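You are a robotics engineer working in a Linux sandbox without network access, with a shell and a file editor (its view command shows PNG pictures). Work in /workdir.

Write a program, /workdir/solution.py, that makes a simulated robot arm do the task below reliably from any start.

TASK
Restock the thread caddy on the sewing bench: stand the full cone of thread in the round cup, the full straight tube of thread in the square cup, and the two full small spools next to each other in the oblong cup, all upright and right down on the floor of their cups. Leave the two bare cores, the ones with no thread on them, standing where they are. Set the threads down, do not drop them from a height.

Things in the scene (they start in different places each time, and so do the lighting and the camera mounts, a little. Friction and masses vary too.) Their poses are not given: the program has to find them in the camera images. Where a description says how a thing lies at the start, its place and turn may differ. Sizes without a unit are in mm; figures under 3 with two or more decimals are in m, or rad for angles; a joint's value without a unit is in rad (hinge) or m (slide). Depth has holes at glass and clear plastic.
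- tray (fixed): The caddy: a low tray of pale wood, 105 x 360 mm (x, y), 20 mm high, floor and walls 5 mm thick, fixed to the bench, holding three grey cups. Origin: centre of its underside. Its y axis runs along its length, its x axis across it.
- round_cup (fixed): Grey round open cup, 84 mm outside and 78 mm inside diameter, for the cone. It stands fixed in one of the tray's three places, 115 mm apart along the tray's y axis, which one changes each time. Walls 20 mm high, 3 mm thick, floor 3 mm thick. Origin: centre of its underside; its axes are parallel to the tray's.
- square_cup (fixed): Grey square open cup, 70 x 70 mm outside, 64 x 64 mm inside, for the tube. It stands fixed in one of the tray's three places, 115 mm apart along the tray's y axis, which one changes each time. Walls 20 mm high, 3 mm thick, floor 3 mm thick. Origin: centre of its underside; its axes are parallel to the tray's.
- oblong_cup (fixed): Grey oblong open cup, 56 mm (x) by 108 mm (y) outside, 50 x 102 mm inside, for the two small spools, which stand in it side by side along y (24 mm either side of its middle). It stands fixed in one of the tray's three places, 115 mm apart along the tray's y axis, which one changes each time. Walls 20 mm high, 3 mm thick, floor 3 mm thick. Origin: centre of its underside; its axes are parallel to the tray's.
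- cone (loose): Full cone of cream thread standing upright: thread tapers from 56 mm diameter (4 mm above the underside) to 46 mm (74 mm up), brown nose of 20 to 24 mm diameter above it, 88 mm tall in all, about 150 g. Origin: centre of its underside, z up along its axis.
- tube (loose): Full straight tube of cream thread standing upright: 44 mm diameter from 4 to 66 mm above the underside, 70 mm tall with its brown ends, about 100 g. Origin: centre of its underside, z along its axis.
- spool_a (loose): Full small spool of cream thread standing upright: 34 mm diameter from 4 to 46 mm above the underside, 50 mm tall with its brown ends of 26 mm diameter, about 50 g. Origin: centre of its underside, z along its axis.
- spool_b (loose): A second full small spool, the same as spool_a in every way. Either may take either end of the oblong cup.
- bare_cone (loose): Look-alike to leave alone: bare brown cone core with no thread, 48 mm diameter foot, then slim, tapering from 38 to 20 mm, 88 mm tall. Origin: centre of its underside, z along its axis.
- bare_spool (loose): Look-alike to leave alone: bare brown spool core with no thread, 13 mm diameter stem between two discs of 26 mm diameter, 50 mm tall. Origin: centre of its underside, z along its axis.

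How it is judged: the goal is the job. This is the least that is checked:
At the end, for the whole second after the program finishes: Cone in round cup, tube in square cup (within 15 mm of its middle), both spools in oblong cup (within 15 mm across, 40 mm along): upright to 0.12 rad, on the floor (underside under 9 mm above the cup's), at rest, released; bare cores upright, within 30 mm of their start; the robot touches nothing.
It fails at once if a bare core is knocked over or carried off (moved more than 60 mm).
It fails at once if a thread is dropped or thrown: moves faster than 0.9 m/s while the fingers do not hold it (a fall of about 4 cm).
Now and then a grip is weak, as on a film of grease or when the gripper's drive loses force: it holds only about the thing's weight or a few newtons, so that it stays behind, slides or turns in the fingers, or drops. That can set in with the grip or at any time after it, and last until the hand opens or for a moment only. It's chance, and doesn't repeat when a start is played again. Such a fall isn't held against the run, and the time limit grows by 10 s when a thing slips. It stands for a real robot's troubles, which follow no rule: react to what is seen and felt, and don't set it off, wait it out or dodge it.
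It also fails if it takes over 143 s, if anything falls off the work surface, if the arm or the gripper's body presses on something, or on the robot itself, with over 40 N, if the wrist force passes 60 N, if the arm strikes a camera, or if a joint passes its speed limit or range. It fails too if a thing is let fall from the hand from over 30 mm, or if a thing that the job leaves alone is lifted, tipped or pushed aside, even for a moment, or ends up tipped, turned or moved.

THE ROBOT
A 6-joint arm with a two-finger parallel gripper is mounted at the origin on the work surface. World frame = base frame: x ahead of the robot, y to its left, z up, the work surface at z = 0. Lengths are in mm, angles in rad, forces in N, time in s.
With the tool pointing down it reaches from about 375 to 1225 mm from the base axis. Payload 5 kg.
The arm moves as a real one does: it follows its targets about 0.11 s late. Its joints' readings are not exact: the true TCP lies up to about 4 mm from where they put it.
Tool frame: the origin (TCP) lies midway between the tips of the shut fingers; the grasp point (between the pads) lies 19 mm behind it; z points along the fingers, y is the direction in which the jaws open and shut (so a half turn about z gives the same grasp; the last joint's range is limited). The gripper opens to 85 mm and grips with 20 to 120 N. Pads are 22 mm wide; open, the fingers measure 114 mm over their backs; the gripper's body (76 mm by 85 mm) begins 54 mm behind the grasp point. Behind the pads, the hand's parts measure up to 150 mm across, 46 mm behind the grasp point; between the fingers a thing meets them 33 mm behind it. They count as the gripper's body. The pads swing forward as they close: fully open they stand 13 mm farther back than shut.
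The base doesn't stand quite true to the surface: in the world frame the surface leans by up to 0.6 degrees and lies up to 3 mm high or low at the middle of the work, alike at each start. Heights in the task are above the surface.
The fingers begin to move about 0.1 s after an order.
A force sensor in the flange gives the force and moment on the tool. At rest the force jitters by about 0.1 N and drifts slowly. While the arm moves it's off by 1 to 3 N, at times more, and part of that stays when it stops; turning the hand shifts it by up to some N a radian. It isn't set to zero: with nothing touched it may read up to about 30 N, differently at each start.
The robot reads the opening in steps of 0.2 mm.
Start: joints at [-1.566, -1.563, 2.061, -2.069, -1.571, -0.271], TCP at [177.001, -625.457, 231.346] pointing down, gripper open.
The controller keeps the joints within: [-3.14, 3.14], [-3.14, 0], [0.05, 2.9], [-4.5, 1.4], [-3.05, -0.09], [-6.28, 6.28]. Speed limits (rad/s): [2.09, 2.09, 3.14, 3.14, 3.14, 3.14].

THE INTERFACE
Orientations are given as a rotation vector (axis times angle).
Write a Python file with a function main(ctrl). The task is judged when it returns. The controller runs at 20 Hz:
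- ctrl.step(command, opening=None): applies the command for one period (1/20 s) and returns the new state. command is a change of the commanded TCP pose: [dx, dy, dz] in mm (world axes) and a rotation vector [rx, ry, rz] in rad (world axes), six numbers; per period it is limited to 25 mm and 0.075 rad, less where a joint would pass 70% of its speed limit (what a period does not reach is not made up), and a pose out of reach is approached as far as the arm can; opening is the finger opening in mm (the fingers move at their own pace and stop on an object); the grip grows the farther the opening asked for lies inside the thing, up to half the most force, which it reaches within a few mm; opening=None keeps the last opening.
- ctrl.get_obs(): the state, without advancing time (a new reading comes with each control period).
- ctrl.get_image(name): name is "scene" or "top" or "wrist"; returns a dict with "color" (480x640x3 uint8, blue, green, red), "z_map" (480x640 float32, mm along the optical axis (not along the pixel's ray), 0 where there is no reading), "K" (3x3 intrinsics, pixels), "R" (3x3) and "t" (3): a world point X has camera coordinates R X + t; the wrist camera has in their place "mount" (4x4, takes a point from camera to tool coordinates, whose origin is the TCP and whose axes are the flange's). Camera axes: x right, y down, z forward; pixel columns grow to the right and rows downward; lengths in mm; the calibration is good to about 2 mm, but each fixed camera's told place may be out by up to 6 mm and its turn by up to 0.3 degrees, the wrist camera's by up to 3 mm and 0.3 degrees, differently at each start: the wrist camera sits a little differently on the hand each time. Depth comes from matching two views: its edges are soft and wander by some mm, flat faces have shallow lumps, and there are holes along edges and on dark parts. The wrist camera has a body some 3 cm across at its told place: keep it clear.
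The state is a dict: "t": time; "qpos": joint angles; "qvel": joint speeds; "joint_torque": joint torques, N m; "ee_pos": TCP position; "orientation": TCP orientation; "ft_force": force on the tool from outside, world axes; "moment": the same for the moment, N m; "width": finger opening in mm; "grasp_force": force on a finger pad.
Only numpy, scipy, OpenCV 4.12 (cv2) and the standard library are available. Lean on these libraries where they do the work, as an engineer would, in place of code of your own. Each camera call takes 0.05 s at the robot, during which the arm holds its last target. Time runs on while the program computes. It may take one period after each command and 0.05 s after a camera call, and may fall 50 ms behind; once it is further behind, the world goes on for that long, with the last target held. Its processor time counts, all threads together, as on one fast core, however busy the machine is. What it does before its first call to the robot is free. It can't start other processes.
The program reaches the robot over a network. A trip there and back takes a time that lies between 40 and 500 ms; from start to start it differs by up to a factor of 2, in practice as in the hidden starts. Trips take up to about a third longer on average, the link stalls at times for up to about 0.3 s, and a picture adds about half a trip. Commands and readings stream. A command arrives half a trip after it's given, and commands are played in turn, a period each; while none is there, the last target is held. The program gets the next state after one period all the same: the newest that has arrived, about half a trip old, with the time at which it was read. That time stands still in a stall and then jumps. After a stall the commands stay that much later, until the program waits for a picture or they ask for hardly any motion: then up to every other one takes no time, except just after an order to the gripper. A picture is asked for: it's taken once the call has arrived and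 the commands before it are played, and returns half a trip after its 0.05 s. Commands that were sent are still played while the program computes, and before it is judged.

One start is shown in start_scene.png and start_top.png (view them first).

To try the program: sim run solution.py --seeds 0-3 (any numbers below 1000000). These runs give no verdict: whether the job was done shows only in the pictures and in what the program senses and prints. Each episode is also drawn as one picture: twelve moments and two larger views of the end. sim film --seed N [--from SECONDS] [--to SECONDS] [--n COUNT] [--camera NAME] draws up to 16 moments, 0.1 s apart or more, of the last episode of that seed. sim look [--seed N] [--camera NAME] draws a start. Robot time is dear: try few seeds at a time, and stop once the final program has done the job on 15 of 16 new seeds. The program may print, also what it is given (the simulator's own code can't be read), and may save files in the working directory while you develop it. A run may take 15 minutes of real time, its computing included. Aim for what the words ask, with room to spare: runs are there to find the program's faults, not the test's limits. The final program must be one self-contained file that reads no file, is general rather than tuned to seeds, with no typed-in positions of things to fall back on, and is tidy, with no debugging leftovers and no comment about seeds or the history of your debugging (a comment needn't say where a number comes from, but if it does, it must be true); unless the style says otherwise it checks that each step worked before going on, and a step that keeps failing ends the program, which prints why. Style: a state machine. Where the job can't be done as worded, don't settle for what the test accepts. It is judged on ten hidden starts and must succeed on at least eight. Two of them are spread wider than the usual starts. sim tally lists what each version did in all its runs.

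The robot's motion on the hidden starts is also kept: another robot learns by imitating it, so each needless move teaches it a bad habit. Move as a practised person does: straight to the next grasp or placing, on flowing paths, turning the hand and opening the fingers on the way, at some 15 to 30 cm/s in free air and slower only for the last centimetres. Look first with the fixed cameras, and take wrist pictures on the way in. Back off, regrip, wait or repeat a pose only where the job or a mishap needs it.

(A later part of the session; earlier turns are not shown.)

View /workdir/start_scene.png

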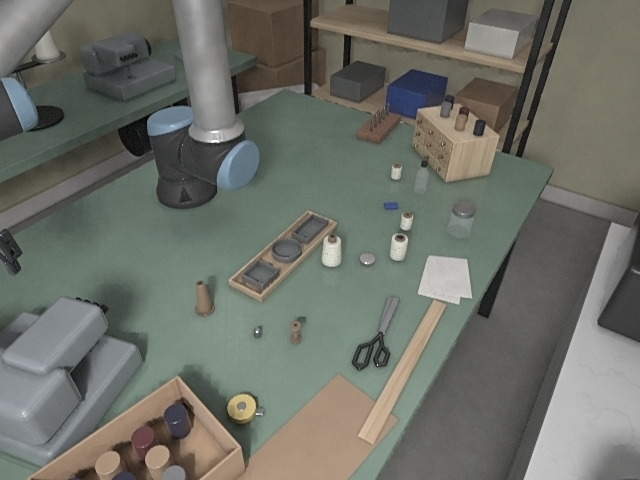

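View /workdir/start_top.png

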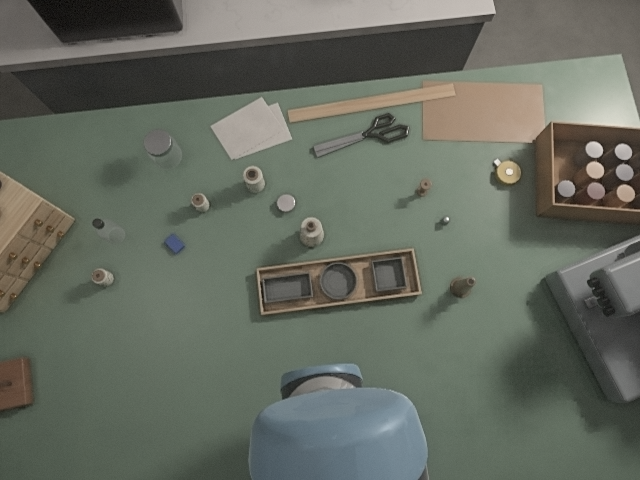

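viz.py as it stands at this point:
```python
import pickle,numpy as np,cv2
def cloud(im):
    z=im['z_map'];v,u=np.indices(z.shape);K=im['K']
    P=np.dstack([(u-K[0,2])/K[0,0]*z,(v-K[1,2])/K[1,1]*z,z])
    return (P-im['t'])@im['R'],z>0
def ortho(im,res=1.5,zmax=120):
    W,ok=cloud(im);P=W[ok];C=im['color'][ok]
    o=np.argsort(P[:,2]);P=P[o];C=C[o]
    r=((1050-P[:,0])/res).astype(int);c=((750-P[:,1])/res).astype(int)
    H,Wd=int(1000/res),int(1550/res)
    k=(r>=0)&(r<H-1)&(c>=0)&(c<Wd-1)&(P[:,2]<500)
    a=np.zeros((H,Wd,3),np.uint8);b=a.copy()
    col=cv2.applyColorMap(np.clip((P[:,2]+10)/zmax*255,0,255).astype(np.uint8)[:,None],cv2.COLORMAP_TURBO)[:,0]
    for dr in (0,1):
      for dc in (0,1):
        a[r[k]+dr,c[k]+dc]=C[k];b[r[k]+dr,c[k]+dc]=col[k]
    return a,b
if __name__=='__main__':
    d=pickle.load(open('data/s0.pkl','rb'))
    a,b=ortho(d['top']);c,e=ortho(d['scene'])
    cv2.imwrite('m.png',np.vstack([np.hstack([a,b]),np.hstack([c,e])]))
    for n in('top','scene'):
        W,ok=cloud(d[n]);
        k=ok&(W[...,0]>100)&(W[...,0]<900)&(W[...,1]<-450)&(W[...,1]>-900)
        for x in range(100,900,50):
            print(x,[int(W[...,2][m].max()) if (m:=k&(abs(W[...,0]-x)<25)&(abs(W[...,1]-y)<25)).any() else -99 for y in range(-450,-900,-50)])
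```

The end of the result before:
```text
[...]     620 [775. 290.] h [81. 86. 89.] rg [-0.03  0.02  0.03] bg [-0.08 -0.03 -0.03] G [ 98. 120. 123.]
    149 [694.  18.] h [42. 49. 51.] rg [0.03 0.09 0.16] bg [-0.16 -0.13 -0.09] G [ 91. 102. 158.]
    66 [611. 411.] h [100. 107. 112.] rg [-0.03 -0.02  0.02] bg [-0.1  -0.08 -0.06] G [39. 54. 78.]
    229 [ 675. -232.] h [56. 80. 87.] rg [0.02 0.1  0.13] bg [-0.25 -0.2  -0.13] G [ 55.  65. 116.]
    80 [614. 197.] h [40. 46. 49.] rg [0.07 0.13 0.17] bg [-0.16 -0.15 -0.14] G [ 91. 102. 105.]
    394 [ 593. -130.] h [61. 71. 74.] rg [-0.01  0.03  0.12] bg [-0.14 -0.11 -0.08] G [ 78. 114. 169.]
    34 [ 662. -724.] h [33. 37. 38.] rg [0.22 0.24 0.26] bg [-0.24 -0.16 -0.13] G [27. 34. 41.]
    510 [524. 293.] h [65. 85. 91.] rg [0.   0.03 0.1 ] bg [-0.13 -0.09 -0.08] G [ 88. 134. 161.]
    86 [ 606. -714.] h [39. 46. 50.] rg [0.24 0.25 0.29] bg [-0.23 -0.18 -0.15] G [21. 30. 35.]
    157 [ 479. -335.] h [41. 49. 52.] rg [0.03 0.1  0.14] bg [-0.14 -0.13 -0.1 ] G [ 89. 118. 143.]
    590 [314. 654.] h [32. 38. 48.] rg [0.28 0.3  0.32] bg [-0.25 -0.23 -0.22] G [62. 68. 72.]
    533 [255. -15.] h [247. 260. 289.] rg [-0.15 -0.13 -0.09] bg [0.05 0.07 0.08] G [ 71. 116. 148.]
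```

```bash
cd /workdir; cat > explore.py <<'E'
import pickle,numpy as np
from scipy.spatial.transform import Rotation as Ro
def down(y): return Ro.from_euler('z',y)*Ro.from_euler('x',np.pi)
def main(ctrl):
    o=ctrl.get_obs();S={'p':o['ee_pos'].copy(),'R':Ro.from_rotvec(o['orientation'])};log=[];pics=[]
    def step(p,R,op=None):
        o=ctrl.step(np.r_[p-S['p'],(R*S['R'].inv()).as_rotvec()],op);S['p']=p;S['R']=R
        log.append((p.copy(),o));return o
    def go(p,yaw=None,op=None,v=220):
        p=np.array(p,float);p0=S['p'];R0=S['R'];w=np.zeros(3) if yaw is None else (down(yaw)*R0.inv()).as_rotvec()
        n=int(max(np.linalg.norm(p-p0)/v*1.5,np.linalg.norm(w)*1.5,.4)*20)
        for i in range(1,n+1):
            s=i/n;s=s*s*(3-2*s);step(p0+(p-p0)*s,Ro.from_rotvec(w*s)*R0,op)
    def wait(n,op=None):
        for _ in range(n):step(S['p'],S['R'],op)
    def pic(name,cam='wrist'):
        im=ctrl.get_image(cam);pics.append((name,im,ctrl.get_obs()))
    Y=-np.pi/2-0.15
    go([300,-400,240],Y)
    for name,xy,h,g,d,cup in (('tube',(572,-150),70,32,44,(435,-105)),('cone',(630,37),88,46,50,(452,7)),('spool',(553,277),50,24,34,(470,120))):
        go([*xy,170],Y);pic(name+'170');go([*xy,h+35]);pic(name+'low')
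        im,o=pics[-1][1:]
        z=im['z_map'];v,u=np.indices(z.shape);K=im['K'];P=np.dstack([(u-K[0,2])/K[0,0]*z,(v-K[1,2])/K[1,1]*z,z])
        W=(P@im['mount'][:3,:3].T+im['mount'][:3,3])@Ro.from_rotvec(o['orientation']).as_matrix().T+o['ee_pos']
        near=(z>0)&(np.hypot(W[...,0]-xy[0],W[...,1]-xy[1])<40)&(W[...,2]<h+12)
        top=np.percentile(W[near][:,2],98);T=W[near&(W[...,2]>top-7)][:,:2]
        c=(np.percentile(T,2,0)+np.percentile(T,98,0))/2;b=np.median(W[(z>0)&(abs(W[...,2])<8)][:,2])
        print(name,c,top,b)
        go([*c,g+b],v=120);wait(3);pic(name+'open');wait(20,d-12);pic(name+'shut')
        go([*c,170]);pic(name+'lifted')
        if name=='tube':
            go([*c,g+b+4]);wait(6)
            f0=log[-1][1]['ft_force'][2]
            for i in range(60):
                o=step(S['p']+[0,0,-.25],S['R'])
                if o['ft_force'][2]-f0>8:break
            wait(8);go([*c,170])
        go([*cup,170]);pic(name+'cup170');go([*cup,g+70]);pic(name+'cup70');go([*cup,g+45]);pic(name+'cup45')
        go([*cup,170]);go([*c,170]);go([*c,g+b+.5]);wait(14,85);go([*c,170])
    pickle.dump((log,pics),open('/workdir/data/ex.pkl','wb'))
E
python3 - <<'E'
from viz import *
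d=pickle.load(open('data/s0.pkl','rb'));im=d['top']
for r,c in((381,420),(397,496),(411,570)): print(1050-r*1.5,750-c*1.5)
E
```

```text
478.5 120.0
454.5 6.0
433.5 -105.0
```

```bash
cd /workdir; sim run explore.py --seeds 0; cat > v4.py <<'E'
from viz import *
from scipy.spatial.transform import Rotation as Ro
log,pics=pickle.load(open('data/ex.pkl','rb'))
def wc(im,o):
    T=np.eye(4);T[:3,:3]=Ro.from_rotvec(o['orientation']).as_matrix();T[:3,3]=o['ee_pos'];T=T@im['mount']
    im['R']=T[:3,:3].T;im['t']=-im['R']@T[:3,3]
t=[]
for n,im,o in pics:
    wc(im,o);W,ok=cloud(im)
    col=cv2.applyColorMap(np.clip((W[...,2]+10)/200*255,0,255).astype(np.uint8),cv2.COLORMAP_TURBO);col[~ok]=0
    a=im['color'].copy();cv2.putText(a,n,(5,20),0,.7,(0,0,255),2);t.append(np.hstack([a,col]))
    print(n,o['width'],o['grasp_force'],o['ft_force'].round(1),im['z_map'][ok].min())
for k in range(3):
    cv2.imwrite(f'm{k}.png',cv2.resize(np.vstack([np.hstack(t[8*k+i:8*k+i+2]) for i in (0,2,4,6)]),None,fx=.75,fy=.75,interpolation=cv2.INTER_AREA))
E
python3 v4.py
```

View /workdir/m0.png

View /workdir/m1.png

View /workdir/m2.png

```text
seed 0: ran (46.92 s)
  peaks (forces smoothed over 0.04 s; joint_speed as a share of its limit): {'wrist_N': 29.76, 'joint_speed': 0.21}
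  printed:
    tube [ 571.08288001 -151.82849619] 61.086263851564944 -3.3034167556521083
    cone [634.6677133   35.28971876] 83.40105729040296 -5.266120931661604
    spool [554.7094931  283.45488753] 46.716732414995214 -4.28680177478855
seed 0 drawn, picture: /workdir/pics/film_9_0.png
1 run
tube170 85.47 0.0 [  8.7  11.5 -21. ] 71.46685
tubelow 85.47 0.0 [  8.4  11.5 -22. ] 71.0046
tubeopen 85.47 0.0 [  8.8  11.5 -20.7] 71.666534
tubeshut 42.624 61.19421855546534 [  8.8  11.6 -17. ] 71.30656
tubelifted 42.624 60.845165024511516 [  9.3  11.6 -21.9] 71.61021
tubecup170 42.624 60.84706905763596 [  8.3  12.1 -22.2] 71.52706
tubecup70 42.624 60.85539587773383 [  8.4  11.5 -22.9] 71.71505
tubecup45 42.624 60.853905281983316 [  8.3  11.4 -22.1] 71.58872
cone170 85.02600000000001 0.0 [  8.9  11.5 -21.1] 71.50342
conelow 85.02600000000001 0.0 [  8.7  11.8 -21.5] 71.84269
coneopen 85.02600000000001 0.0 [  8.6  11.7 -20.3] 71.73651
coneshut 47.508 60.190268880687654 [ 7.3 11.2 -9.8] 71.6727
conelifted 47.286 61.589618485886604 [  7.7  11.6 -22.2] 71.68913
conecup170 47.286 61.582938535138965 [  8.1  11.1 -22.8] 71.39037
conecup70 47.286 61.57569923903793 [  7.9  11.3 -22.8] 71.880646
conecup45 47.286 61.58463721163571 [  8.3  12.  -22.1] 71.70494
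spool170 85.02600000000001 0.0 [  8.5  11.6 -21.3] 71.594894
spoollow 85.02600000000001 0.0 [  8.6  11.7 -20.9] 71.8178
spoolopen 85.02600000000001 0.0 [  8.5  11.3 -20.4] 71.30466
spoolshut 32.412000000000006 59.64082288148347 [  7.6  11.5 -16.4] 71.64907
spoollifted 32.412000000000006 59.43804689333774 [  8.6  11.4 -21. ] 71.91983
spoolcup170 32.412000000000006 59.430872577941045 [  8.9  12.  -21.5] 71.48614
spoolcup70 32.412000000000006 59.445465974276885 [  7.9  11.9 -21.8] 71.50932
spoolcup45 32.412000000000006 59.44500152952969 [  7.8  11.8 -20.8] 71.466286
```

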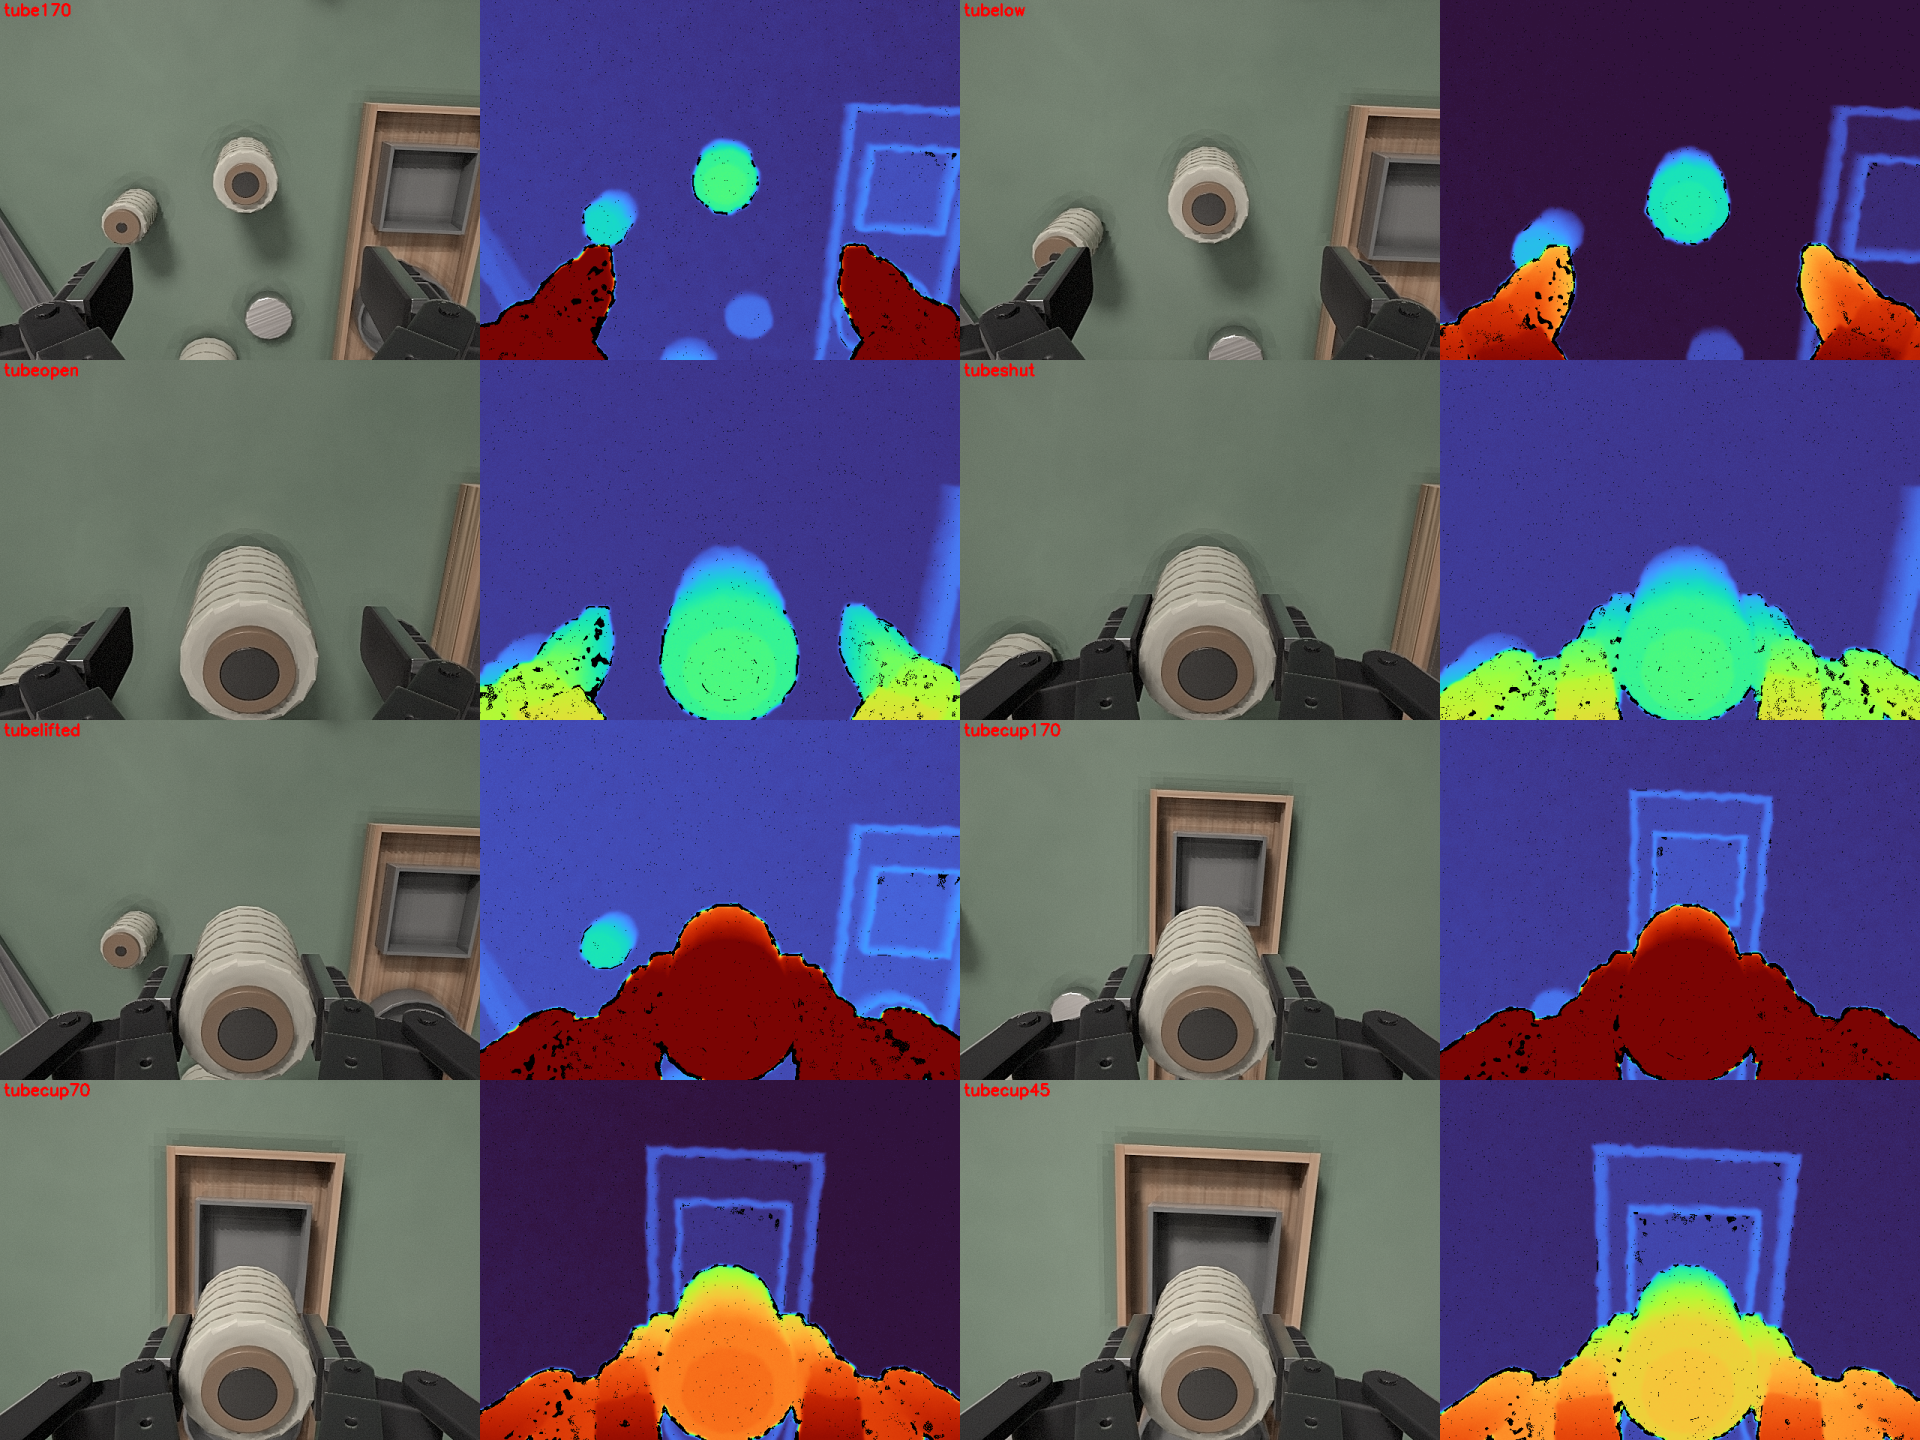

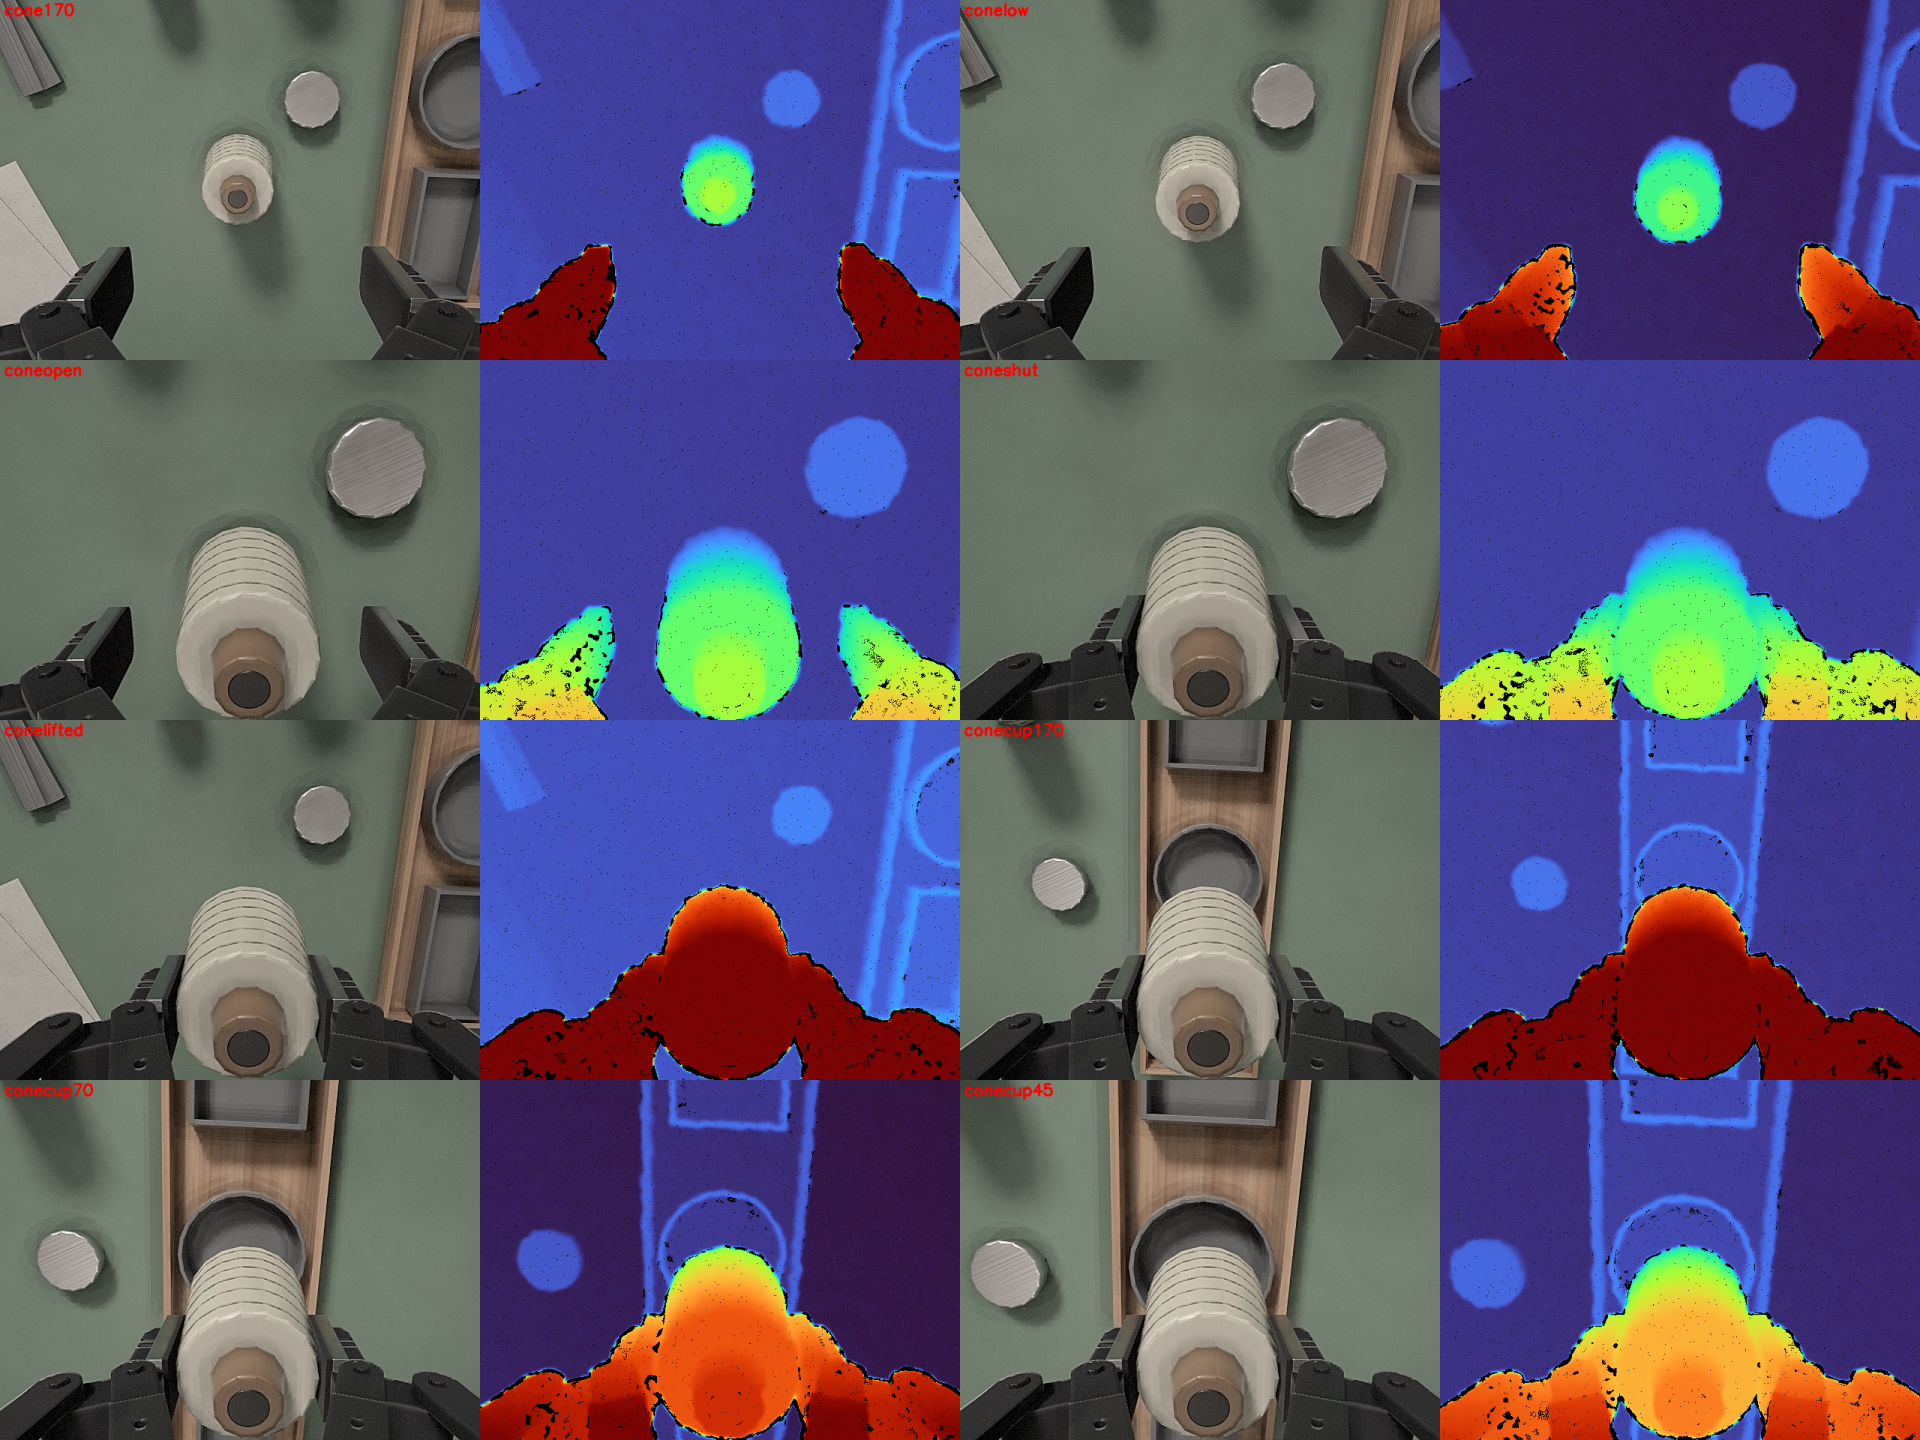

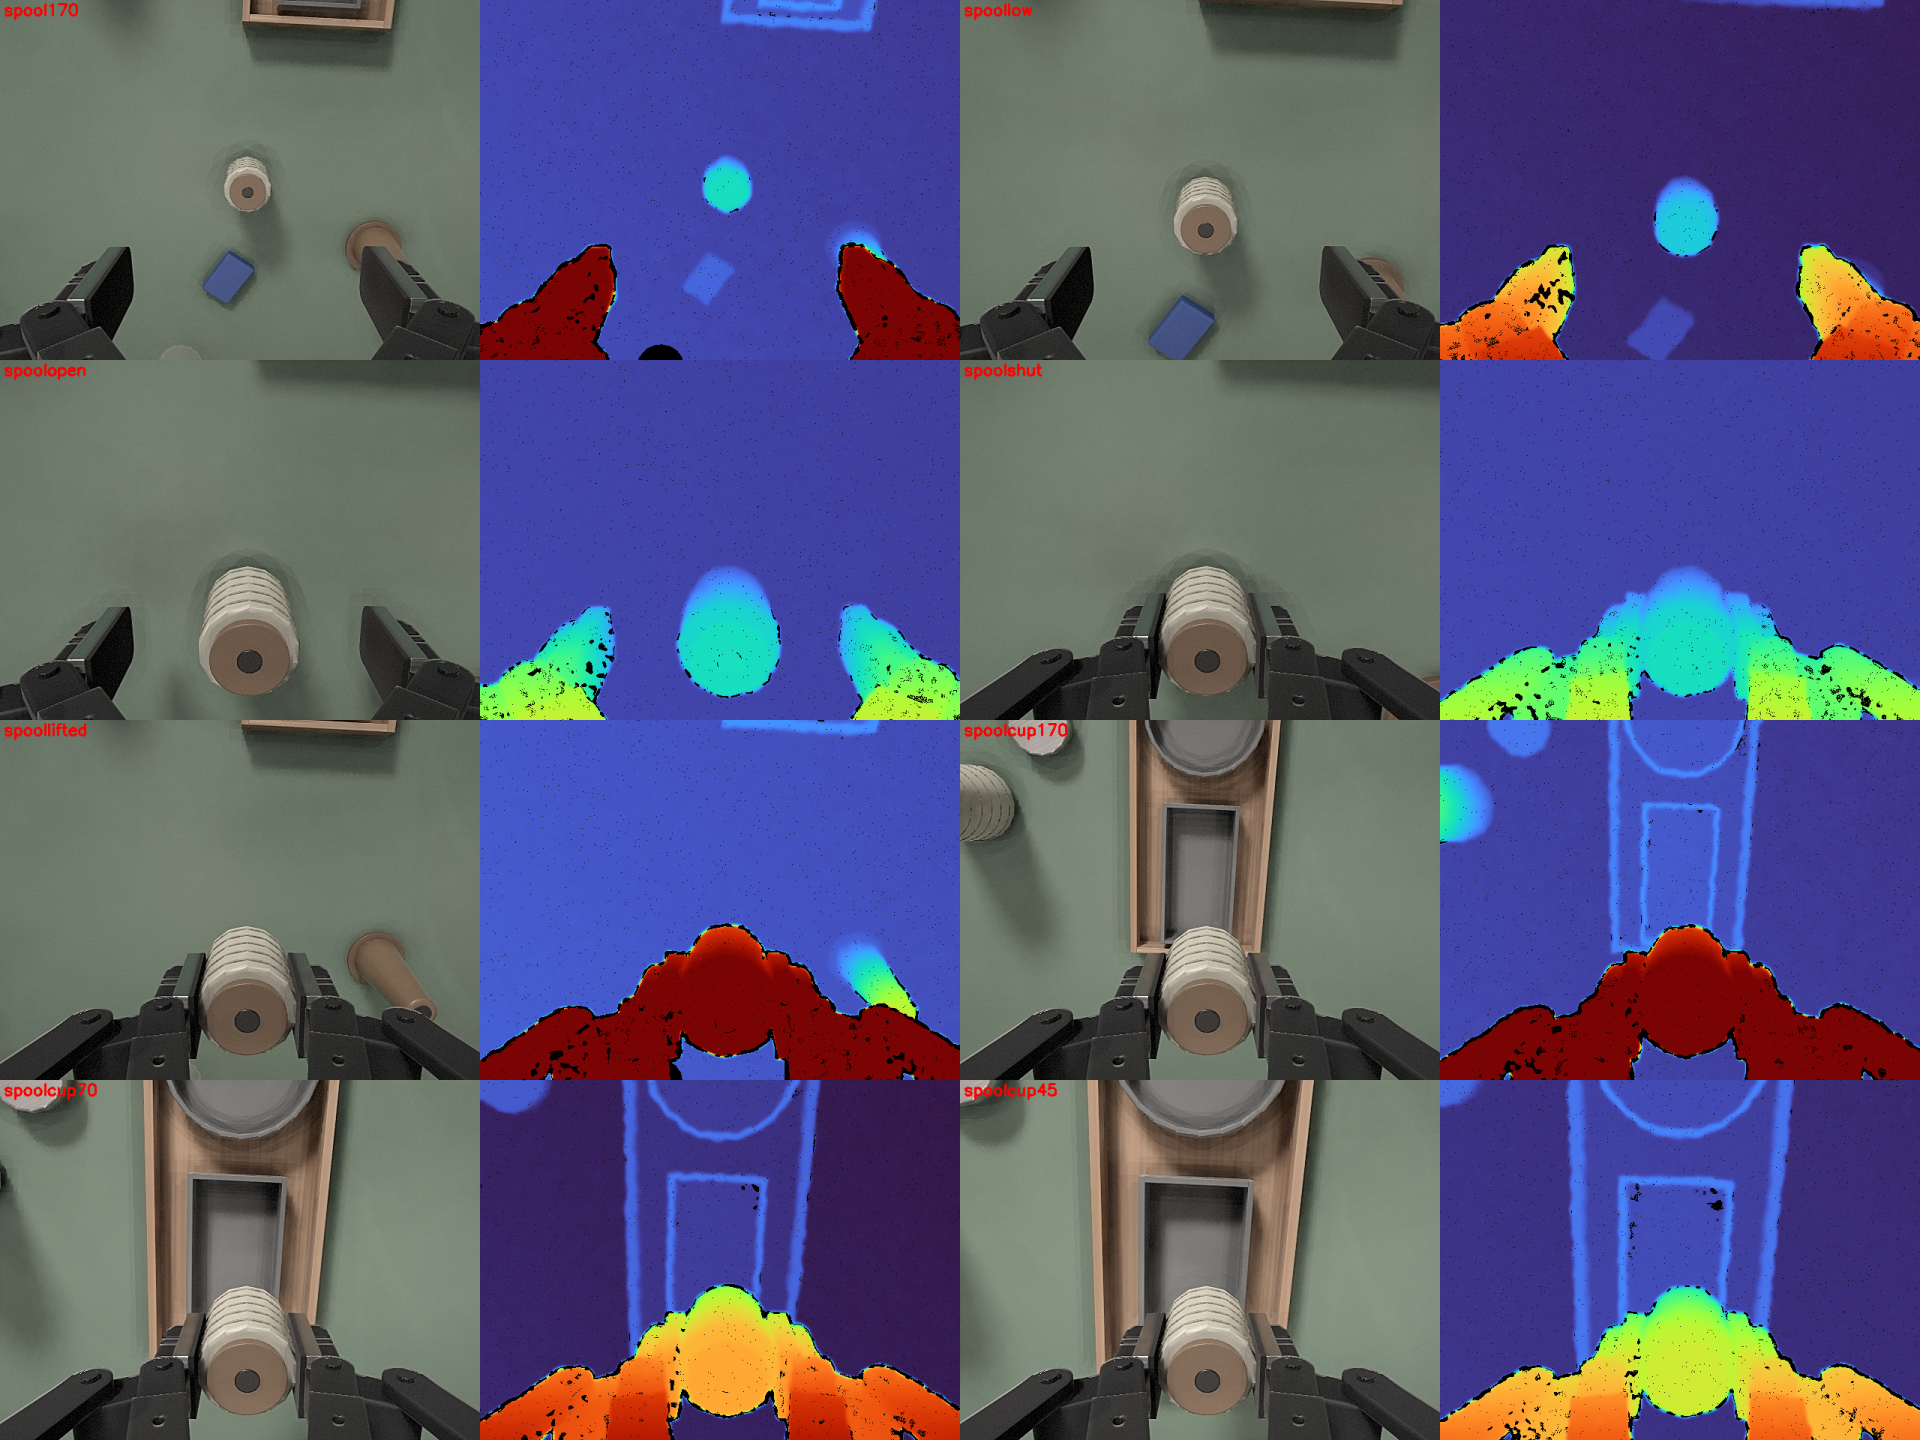

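```bash
cd /workdir; cat > v5.py <<'E'
import pickle,numpy as np
np.set_printoptions(precision=2,suppress=True,linewidth=160)
log,pics=pickle.load(open('data/ex.pkl','rb'))
t0=[o['t'] for n,im,o in pics if n=='tubelow'][0];t1=[o['t'] for n,im,o in pics if n=='tubecup170'][0]
for p,o in log:
    if t0-.6<o['t']<t1-1.2: print(round(o['t'],3),p,o['ee_pos'],o['ft_force'],round(o['width'],1),round(o['grasp_force'],1),np.abs(o['qvel']).max().round(3))
for n,im,o in pics[:8]: print(n,o['t'],o['ee_pos'],o['qvel'])
print(pics[0][1].keys())
print([ (round(o['t'],2),round(o['width'],1),round(o['grasp_force'])) for p,o in log[-36:-15]])
E
python3 v5.py
```

```text
4.517 [ 572.   -150.    167.21] [ 571.9  -150.07  170.01] [  8.3   11.25 -20.83] 85.5 0.0 0.007
4.567 [ 572.   -150.    159.84] [ 571.96 -150.02  169.99] [  8.45  11.18 -20.69] 85.5 0.0 0.005
4.617 [ 572.   -150.    149.43] [ 571.99 -150.01  169.96] [  8.01  11.07 -20.36] 85.5 0.0 0.017
4.667 [ 572.  -150.   137.5] [ 572.12 -150.06  169.2 ] [  8.06  10.98 -19.84] 85.5 0.0 0.086
4.717 [ 572.   -150.    125.57] [ 572.36 -150.19  166.16] [  8.29  11.18 -18.22] 85.5 0.0 0.22
4.767 [ 572.   -150.    115.16] [ 572.46 -150.24  159.83] [  7.58  10.51 -18.53] 85.5 0.0 0.351
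4.817 [ 572.   -150.    107.79] [ 572.55 -150.29  150.78] [  8.9   11.13 -19.88] 85.5 0.0 0.448
4.867 [ 572. -150.  105.] [ 572.48 -150.26  139.94] [  8.8   10.89 -20.03] 85.5 0.0 0.494
5.133 [ 571.99 -150.01  104.39] [ 571.68 -149.84  105.4 ] [  7.95  11.28 -21.34] 85.5 0.0 0.039
5.175 [ 571.97 -150.06  102.64] [ 571.79 -149.9   105.08] [  7.97  10.95 -20.57] 85.5 0.0 0.021
5.233 [ 571.94 -150.12   99.89] [ 571.91 -149.96  104.96] [  8.2   11.15 -20.04] 85.5 0.0 0.009
5.283 [ 571.9  -150.21   96.28] [ 571.98 -150.01  104.79] [  8.35  11.17 -20.11] 85.5 0.0 0.021
5.333 [ 571.84 -150.31   91.93] [ 572.05 -150.08  104.09] [  8.2   11.59 -20.3 ] 85.5 0.0 0.057
5.383 [ 571.78 -150.43   86.98] [ 572.08 -150.17  102.56] [  8.5   12.03 -19.58] 85.5 0.0 0.098
5.433 [ 571.72 -150.56   81.56] [ 572.09 -150.23  100.09] [  8.53  11.08 -20.13] 85.5 0.0 0.136
5.483 [ 571.65 -150.7    75.81] [ 572.06 -150.3    96.75] [  8.43  11.18 -20.19] 85.5 0.0 0.176
5.533 [ 571.58 -150.84   69.86] [ 572.   -150.38   92.56] [  8.78  11.23 -19.98] 85.5 0.0 0.207
5.583 [ 571.51 -150.99   63.84] [ 571.94 -150.49   87.86] [  7.97  11.49 -19.83] 85.5 0.0 0.229
5.633 [ 571.43 -151.13   57.89] [ 571.87 -150.61   82.64] [  7.76  12.07 -20.3 ] 85.5 0.0 0.25
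5.683 [ 571.36 -151.27   52.14] [ 571.79 -150.74   77.03] [  8.84  11.62 -19.84] 85.5 0.0 0.268
5.733 [ 571.3  -151.4    46.72] [ 571.7  -150.87   71.2 ] [  9.2   11.08 -19.02] 85.5 0.0 0.279
5.783 [ 571.24 -151.52   41.77] [ 571.61 -151.     65.26] [  8.89  10.68 -19.97] 85.5 0.0 0.278
5.825 [ 571.19 -151.62   37.42] [ 571.53 -151.11   60.33] [  8.8   10.99 -20.41] 85.5 0.0 0.275
5.883 [ 571.14 -151.71   33.8 ] [ 571.42 -151.25   53.62] [  8.77  10.58 -19.86] 85.5 0.0 0.262
5.933 [ 571.11 -151.77   31.05] [ 571.32 -151.37   48.19] [  9.41  11.89 -20.28] 85.5 0.0 0.245
5.983 [ 571.09 -151.81   29.31] [ 571.23 -151.47   43.2 ] [  8.83  12.28 -20.16] 85.5 0.0 0.224
6.033 [ 571.08 -151.83   28.7 ] [ 571.15 -151.56   38.77] [  8.79  11.76 -20.83] 85.5 0.0 0.194
6.083 [ 571.08 -151.83   28.7 ] [ 571.09 -151.64   35.12] [  8.53  12.41 -21.6 ] 85.5 0.0 0.154
6.133 [ 571.08 -151.83   28.7 ] [ 571.01 -151.69   32.19] [  8.06  11.19 -21.27] 85.5 0.0 0.112
6.183 [ 571.08 -151.83   28.7 ] [ 570.95 -151.72   30.25] [  8.64  11.5  -20.74] 85.5 0.0 0.066
6.45 [ 571.08 -151.83   28.7 ] [ 571.07 -151.82   28.68] [  8.71  11.68 -20.6 ] 85.5 0.0 0.003
6.5 [ 571.08 -151.83   28.7 ] [ 571.08 -151.83   28.69] [  8.84  11.76 -20.57] 85.5 0.0 0.004
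6.55 [ 571.08 -151.83   28.7 ] [ 571.08 -151.83   28.7 ] [  8.75  11.55 -20.56] 85.5 0.0 0.004
6.6 [ 571.08 -151.83   28.7 ] [ 571.08 -151.83   28.69] [  8.79  11.56 -20.52] 85.5 0.0 0.002
6.65 [ 571.08 -151.83   28.7 ] [ 571.09 -151.83   28.7 ] [  8.67  11.6  -20.72] 81.0 0.0 0.003
6.7 [ 571.08 -151.83   28.7 ] [ 571.09 -151.83   28.7 ] [  8.73  11.68 -20.59] 74.4 0.0 0.003
6.75 [ 571.08 -151.83   28.7 ] [ 571.08 -151.83   28.69] [  8.88  11.79 -20.37] 67.5 0.0 0.003
6.8 [ 571.08 -151.83   28.7 ] [ 571.08 -151.83   28.7 ] [  8.73  11.76 -20.39] 60.2 0.0 0.003
6.85 [ 571.08 -151.83   28.7 ] [ 571.08 -151.83   28.7 ] [  8.87  11.64 -20.46] 52.8 0.0 0.004
6.9 [ 571.08 -151.83   28.7 ] [ 571.08 -151.83   28.7 ] [  8.58  11.53 -20.34] 45.3 0.1 0.005
6.95 [ 571.08 -151.83   28.7 ] [ 571.4  -152.02   28.98] [  8.49  11.53 -17.83] 42.6 61.3 0.007
7.0 [ 571.08 -151.83   28.7 ] [ 571.38 -152.01   28.96] [  8.81  11.7  -17.11] 42.6 61.2 0.004
7.05 [ 571.08 -151.83   28.7 ] [ 571.38 -152.01   28.96] [  8.86  11.38 -16.94] 42.6 61.2 0.002
7.1 [ 571.08 -151.83   28.7 ] [ 571.38 -152.01   28.97] [  8.82  11.63 -17.08] 42.6 61.2 0.004
7.15 [ 571.08 -151.83   28.7 ] [ 571.38 -152.01   28.97] [  8.71  11.44 -17.21] 42.6 61.2 0.003
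7.2 [ 571.08 -151.83   28.7 ] [ 571.38 -152.01   28.96] [  8.84  11.6  -17.16] 42.6 61.2 0.003
7.25 [ 571.08 -151.83   28.7 ] [ 571.38 -152.01   28.96] [  8.75  11.45 -17.17] 42.6 61.2 0.003
7.292 [ 571.08 -151.83   28.7 ] [ 571.38 -152.01   28.97] [  8.72  11.72 -17.18] 42.6 61.2 0.004
7.35 [ 571.08 -151.83   28.7 ] [ 571.38 -152.01   28.97] [  8.94  11.73 -16.91] 42.6 61.2 0.004
7.4 [ 571.08 -151.83   28.7 ] [ 571.38 -152.01   28.96] [  8.87  11.39 -17.07] 42.6 61.2 0.004
7.667 [ 571.08 -151.83   29.83] [ 571.38 -152.01   28.97] [  8.92  11.55 -17.32] 42.6 61.2 0.003
7.717 [ 571.08 -151.83   33.06] [ 571.38 -152.01   28.97] [  9.07  11.56 -17.06] 42.6 61.2 0.002
7.767 [ 571.08 -151.83   38.15] [ 571.37 -152.01   29.  ] [  9.39  11.43 -19.51] 42.6 61.1 0.011
7.817 [ 571.08 -151.83   44.85] [ 571.11 -151.85   29.2 ] [  8.76  11.8  -22.7 ] 42.6 60.8 0.038
7.867 [ 571.08 -151.83   52.9 ] [ 570.9  -151.74   30.38] [  8.94  11.71 -22.76] 42.6 60.8 0.104
7.917 [ 571.08 -151.83   62.07] [ 570.79 -151.67   33.18] [  8.56  12.93 -23.13] 42.6 60.8 0.181
7.967 [ 571.08 -151.83   72.1 ] [ 570.75 -151.66   37.72] [  8.35  11.49 -23.17] 42.6 60.8 0.261
8.017 [ 571.08 -151.83   82.75] [ 570.78 -151.67   43.89] [  8.42  11.08 -23.5 ] 42.6 60.8 0.328
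8.067 [ 571.08 -151.83   93.78] [ 570.83 -151.7    51.48] [  7.85  12.31 -23.23] 42.6 60.8 0.388
8.117 [ 571.08 -151.83  104.92] [ 570.89 -151.74   60.25] [  7.91  11.67 -22.64] 42.6 60.8 0.433
8.167 [ 571.08 -151.83  115.94] [ 570.96 -151.77   69.94] [  7.29  11.48 -22.52] 42.6 60.8 0.469
8.217 [ 571.08 -151.83  126.59] [ 571.03 -151.81   80.32] [  7.72  12.31 -22.47] 42.6 60.8 0.494
8.267 [ 571.08 -151.83  136.63] [ 571.09 -151.84   91.13] [  8.78  11.7  -22.76] 42.6 60.8 0.508
8.317 [ 571.08 -151.83  145.79] [ 571.14 -151.87  102.13] [  8.4   11.05 -22.13] 42.6 60.8 0.501
8.358 [ 571.08 -151.83  153.85] [ 571.18 -151.88  111.26] [  8.2    9.93 -22.17] 42.6 60.8 0.495
8.417 [ 571.08 -151.83  160.54] [ 571.22 -151.91  123.69] [  7.89  11.2  -21.44] 42.6 60.8 0.469
8.467 [ 571.08 -151.83  165.63] [ 571.25 -151.92  133.77] [  7.96  11.15 -22.12] 42.6 60.8 0.438
8.517 [ 571.08 -151.83  168.87] [ 571.27 -151.93  143.03] [  7.71  11.81 -21.64] 42.6 60.8 0.393
8.567 [ 571.08 -151.83  170.  ] [ 571.29 -151.93  151.25] [  9.16  11.09 -22.24] 42.6 60.8 0.34
8.833 [ 571.08 -151.83  168.78] [ 571.18 -151.87  169.78] [  8.48  11.73 -22.38] 42.6 60.8 0.018
8.883 [ 571.08 -151.83  165.29] [ 571.1  -151.83  169.91] [  8.53  11.78 -22.53] 42.6 60.8 0.007
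8.933 [ 571.08 -151.83  159.83] [ 571.07 -151.82  169.9 ] [  8.21  11.72 -22.19] 42.6 60.8 0.004
8.983 [ 571.08 -151.83  152.67] [ 571.08 -151.82  169.48] [  8.24  11.32 -21.34] 42.6 60.8 0.038
9.033 [ 571.08 -151.83  144.1 ] [ 571.17 -151.87  168.1 ] [  8.32  10.8  -20.25] 42.6 60.8 0.104
9.083 [ 571.08 -151.83  134.4 ] [ 571.28 -151.92  165.07] [  7.55  11.01 -20.12] 42.6 60.8 0.184
9.133 [ 571.08 -151.83  123.86] [ 571.33 -151.95  160.1 ] [  8.65  11.48 -20.05] 42.6 60.8 0.26
9.183 [ 571.08 -151.83  112.74] [ 571.3  -151.93  153.45] [  8.54  11.   -20.24] 42.6 60.8 0.329
9.233 [ 571.08 -151.83  101.35] [ 571.34 -151.96  145.41] [  8.3   11.79 -21.45] 42.6 60.8 0.392
9.283 [ 571.08 -151.83   89.95] [ 571.35 -151.96  136.12] [  8.96  11.12 -21.07] 42.6 60.8 0.44
9.325 [ 571.08 -151.83   78.84] [ 571.34 -151.96  127.66] [  9.19  11.76 -21.39] 42.6 60.8 0.474
9.383 [ 571.08 -151.83   68.29] [ 571.31 -151.95  115.05] [  8.4   11.25 -21.24] 42.6 60.8 0.501
9.433 [ 571.08 -151.83   58.59] [ 571.28 -151.94  103.86] [  8.37  12.36 -20.69] 42.6 60.8 0.52
9.45 [ 571.08 -151.83   50.02] [ 571.26 -151.92  100.1 ] [  8.85  11.54 -20.82] 42.6 60.8 0.519
9.533 [ 571.08 -151.83   42.87] [ 571.18 -151.88   81.55] [  9.13  11.53 -22.41] 42.6 60.8 0.504
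9.583 [ 571.08 -151.83   37.41] [ 571.1  -151.84   71.13] [  9.46  11.29 -23.37] 42.6 60.9 0.437
9.633 [ 571.08 -151.83   33.92] [ 570.7  -151.64   63.35] [  8.79  11.48 -22.22] 42.6 60.9 0.298
9.683 [ 571.08 -151.83   32.7 ] [ 570.96 -151.76   57.11] [  9.24  11.14 -21.14] 42.6 60.9 0.329
9.733 [ 571.08 -151.83   32.7 ] [ 571.07 -151.82   50.34] [  8.81  11.48 -22.11] 42.6 60.9 0.324
9.783 [ 571.08 -151.83   32.7 ] [ 570.99 -151.78   43.9 ] [  8.47  11.39 -22.6 ] 42.6 60.9 0.275
9.833 [ 571.08 -151.83   32.7 ] [ 570.86 -151.71   38.68] [  8.82  11.92 -22.69] 42.6 60.9 0.198
9.883 [ 571.08 -151.83   32.7 ] [ 570.77 -151.67   35.3 ] [  8.1   11.05 -22.95] 42.6 60.9 0.113
9.933 [ 571.08 -151.83   32.7 ] [ 570.73 -151.65   33.52] [  7.95  11.57 -22.09] 42.6 60.9 0.054
9.983 [ 571.08 -151.83   32.7 ] [ 570.8  -151.68   32.85] [  8.2   11.18 -21.92] 42.6 60.9 0.021
10.033 [ 571.08 -151.83   32.45] [ 570.89 -151.72   32.64] [  8.21  11.4  -21.89] 42.6 60.9 0.012
10.083 [ 571.08 -151.83   32.2 ] [ 570.94 -151.75   32.6 ] [  8.27  11.54 -21.65] 42.6 60.9 0.003
10.133 [ 571.08 -151.83   31.95] [ 570.97 -151.77   32.6 ] [  8.46  11.34 -21.57] 42.6 60.9 0.004
10.183 [ 571.08 -151.83   31.7 ] [ 570.99 -151.77   32.59] [  8.41  11.42 -21.59] 42.6 60.9 0.002
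10.233 [ 571.08 -151.83   31.45] [ 571.01 -151.79   32.52] [  8.26  11.38 -21.47] 42.6 60.9 0.006
10.283 [ 571.08 -151.83   31.2 ] [ 571.01 -151.79   32.35] [  8.55  11.28 -21.55] 42.6 60.9 0.009
10.333 [ 571.08 -151.83   30.95] [ 571.01 -151.78   32.13] [  8.58  11.36 -21.57] 42.6 60.9 0.011
10.383 [ 571.08 -151.83   30.7 ] [ 571.01 -151.78   31.89] [  8.23  11.39 -21.49] 42.6 60.9 0.011
10.433 [ 571.08 -151.83   30.45] [ 571.01 -151.78   31.64] [  8.6   11.41 -21.64] 42.6 60.9 0.009
10.483 [ 571.08 -151.83   30.2 ] [ 571.   -151.78   31.39] [  8.7   11.79 -21.55] 42.6 60.9 0.011
10.533 [ 571.08 -151.83   29.95] [ 571.   -151.78   31.14] [  8.48  11.67 -21.66] 42.6 60.9 0.013
10.583 [ 571.08 -151.83   29.7 ] [ 571.   -151.78   30.89] [  8.47  11.62 -21.54] 42.6 60.9 0.011
10.625 [ 571.08 -151.83   29.45] [ 571.01 -151.78   30.68] [  8.52  11.58 -21.33] 42.6 60.9 0.01
10.683 [ 571.08 -151.83   29.2 ] [ 571.   -151.78   30.39] [  8.9   11.57 -21.3 ] 42.6 60.9 0.01
10.733 [ 571.08 -151.83   28.95] [ 571.   -151.78   30.14] [  8.58  11.46 -21.56] 42.6 60.9 0.012
10.783 [ 571.08 -151.83   28.7 ] [ 571.   -151.78   29.89] [  8.24  11.41 -21.25] 42.6 60.9 0.012
10.833 [ 571.08 -151.83   28.45] [ 571.   -151.78   29.64] [  8.37  11.51 -21.28] 42.6 60.9 0.01
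10.883 [ 571.08 -151.83   28.2 ] [ 571.   -151.78   29.39] [  8.36  11.78 -20.94] 42.6 60.9 0.011
10.933 [ 571.08 -151.83   27.95] [ 571.   -151.78   29.14] [  8.5   11.56 -21.75] 42.6 60.9 0.014
10.983 [ 571.08 -151.83   27.7 ] [ 571.08 -151.83   28.97] [  7.46  12.34 -14.6 ] 42.6 61.2 0.012
11.033 [ 571.08 -151.83   27.45] [ 571.28 -151.95   28.92] [  6.52  12.54 -10.73] 42.6 61.6 0.017
11.083 [ 571.08 -151.83   27.45] [ 571.47 -152.07   28.88] [ 5.55 12.86 -6.53] 42.6 62.1 0.014
11.133 [ 571.08 -151.83   27.45] [ 571.66 -152.18   28.83] [ 4.54 13.15 -1.59] 42.6 62.8 0.016
11.183 [ 571.08 -151.83   27.45] [ 571.85 -152.3    28.79] [ 3.66 13.96  2.63] 42.6 63.3 0.013
11.233 [ 571.08 -151.83   27.45] [ 572.03 -152.41   28.75] [ 3.   14.51  6.73] 42.6 63.7 0.013
11.283 [ 571.08 -151.83   27.45] [ 572.16 -152.5    28.74] [ 2.7  14.18  7.62] 42.6 63.8 0.007
11.333 [ 571.08 -151.83   27.45] [ 572.21 -152.53   28.74] [ 2.45 14.3   7.81] 42.6 63.8 0.004
11.383 [ 571.08 -151.83   27.45] [ 572.23 -152.54   28.74] [ 2.15 14.38  8.1 ] 42.6 63.8 0.005
11.433 [ 571.08 -151.83   27.45] [ 572.23 -152.54   28.74] [ 2.3  14.7   8.16] 42.6 63.8 0.004
11.483 [ 571.08 -151.83   28.59] [ 572.23 -152.54   28.74] [ 2.24 14.51  7.92] 42.6 63.8 0.004
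11.533 [ 571.08 -151.83   31.85] [ 572.23 -152.54   28.74] [ 2.19 14.37  8.25] 42.6 63.8 0.002
11.583 [ 571.08 -151.83   36.99] [ 572.23 -152.54   28.76] [ 3.07 14.1   6.29] 42.6 63.7 0.004
11.633 [ 571.08 -151.83   43.74] [ 572.11 -152.45   28.94] [  9.55  10.36 -15.89] 42.6 61.3 0.043
11.683 [ 571.08 -151.83   51.87] [ 571.34 -152.     29.59] [  8.32  11.29 -22.92] 42.6 60.8 0.113
11.733 [ 571.08 -151.83   61.12] [ 570.88 -151.73   32.1 ] [  9.22  10.86 -23.34] 42.6 60.8 0.187
11.783 [ 571.08 -151.83   71.24] [ 570.77 -151.67   36.6 ] [  9.29  10.95 -23.48] 42.6 60.8 0.26
11.833 [ 571.08 -151.83   81.98] [ 570.78 -151.67   42.79] [  8.02  10.99 -23.73] 42.6 60.8 0.33
11.883 [ 571.08 -151.83   93.1 ] [ 570.83 -151.7    50.44] [  8.36  10.47 -23.57] 42.6 60.8 0.392
11.933 [ 571.08 -151.83  104.35] [ 570.89 -151.74   59.28] [ 10.01  10.76 -22.97] 42.6 60.8 0.439
11.983 [ 571.08 -151.83  115.46] [ 570.96 -151.77   69.06] [  8.97  11.04 -22.67] 42.6 60.8 0.479
12.033 [ 571.08 -151.83  126.21] [ 571.03 -151.81   79.53] [  8.36  11.01 -23.56] 42.6 60.8 0.498
12.083 [ 571.08 -151.83  136.33] [ 571.09 -151.84   90.43] [  8.97  11.87 -22.55] 42.6 60.8 0.51
12.133 [ 571.08 -151.83  145.58] [ 571.14 -151.87  101.53] [  8.59  11.38 -22.98] 42.6 60.8 0.511
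12.183 [ 571.08 -151.83  153.71] [ 571.19 -151.89  112.56] [  9.06  11.61 -21.96] 42.6 60.8 0.496
12.233 [ 571.08 -151.83  160.46] [ 571.23 -151.91  123.29] [  8.33  11.73 -21.32] 42.6 60.8 0.474
12.283 [ 571.08 -151.83  165.59] [ 571.25 -151.92  133.45] [  8.69  11.67 -22.21] 42.6 60.8 0.438
12.333 [ 571.08 -151.83  168.86] [ 571.27 -151.93  142.8 ] [  8.72  11.94 -20.74] 42.6 60.8 0.395
tube170 4.4583 [ 571.67 -150.26  170.05] [ 0.01  0.01 -0.01 -0.   -0.    0.01]
tubelow 5.0833 [ 571.59 -149.79  106.59] [-0.    0.06  0.03 -0.09 -0.    0.  ]
tubeopen 6.4 [ 571.06 -151.81   28.68] [ 0.  0. -0. -0. -0.  0.]
tubeshut 7.6167 [ 571.38 -152.01   28.96] [ 0.  0.  0. -0. -0. -0.]
tubelifted 8.7833 [ 571.27 -151.92  169.3 ] [-0.   -0.02 -0.02  0.04 -0.    0.  ]
tubecup170 13.55 [ 435.78 -105.18  169.92] [-0.02 -0.05  0.03  0.01  0.   -0.02]
tubecup70 14.2167 [ 434.58 -104.73  103.29] [-0.    0.06  0.03 -0.1   0.   -0.  ]
tubecup45 14.8333 [ 434.76 -104.85   77.6 ] [ 0.    0.03  0.01 -0.05  0.   -0.  ]
dict_keys(['color', 'z_map', 'K', 'mount'])
[(43.73, 32.4, 59), (43.77, 32.4, 59), (43.83, 32.4, 59), (43.88, 32.4, 59), (43.88, 32.4, 59), (43.88, 32.4, 59), (44.02, 36.0, 0), (44.08, 44.4, 0), (44.12, 51.7, 0), (44.17, 59.1, 0), (44.23, 66.4, 0), (44.27, 73.3, 0), (44.33, 79.9, 0), (44.38, 84.6, 0), (44.42, 85.0, 0), (44.47, 85.0, 0), (44.52, 85.0, 0), (44.58, 85.0, 0), (44.62, 85.0, 0), (44.67, 85.0, 0), (44.73, 85.0, 0)]
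```

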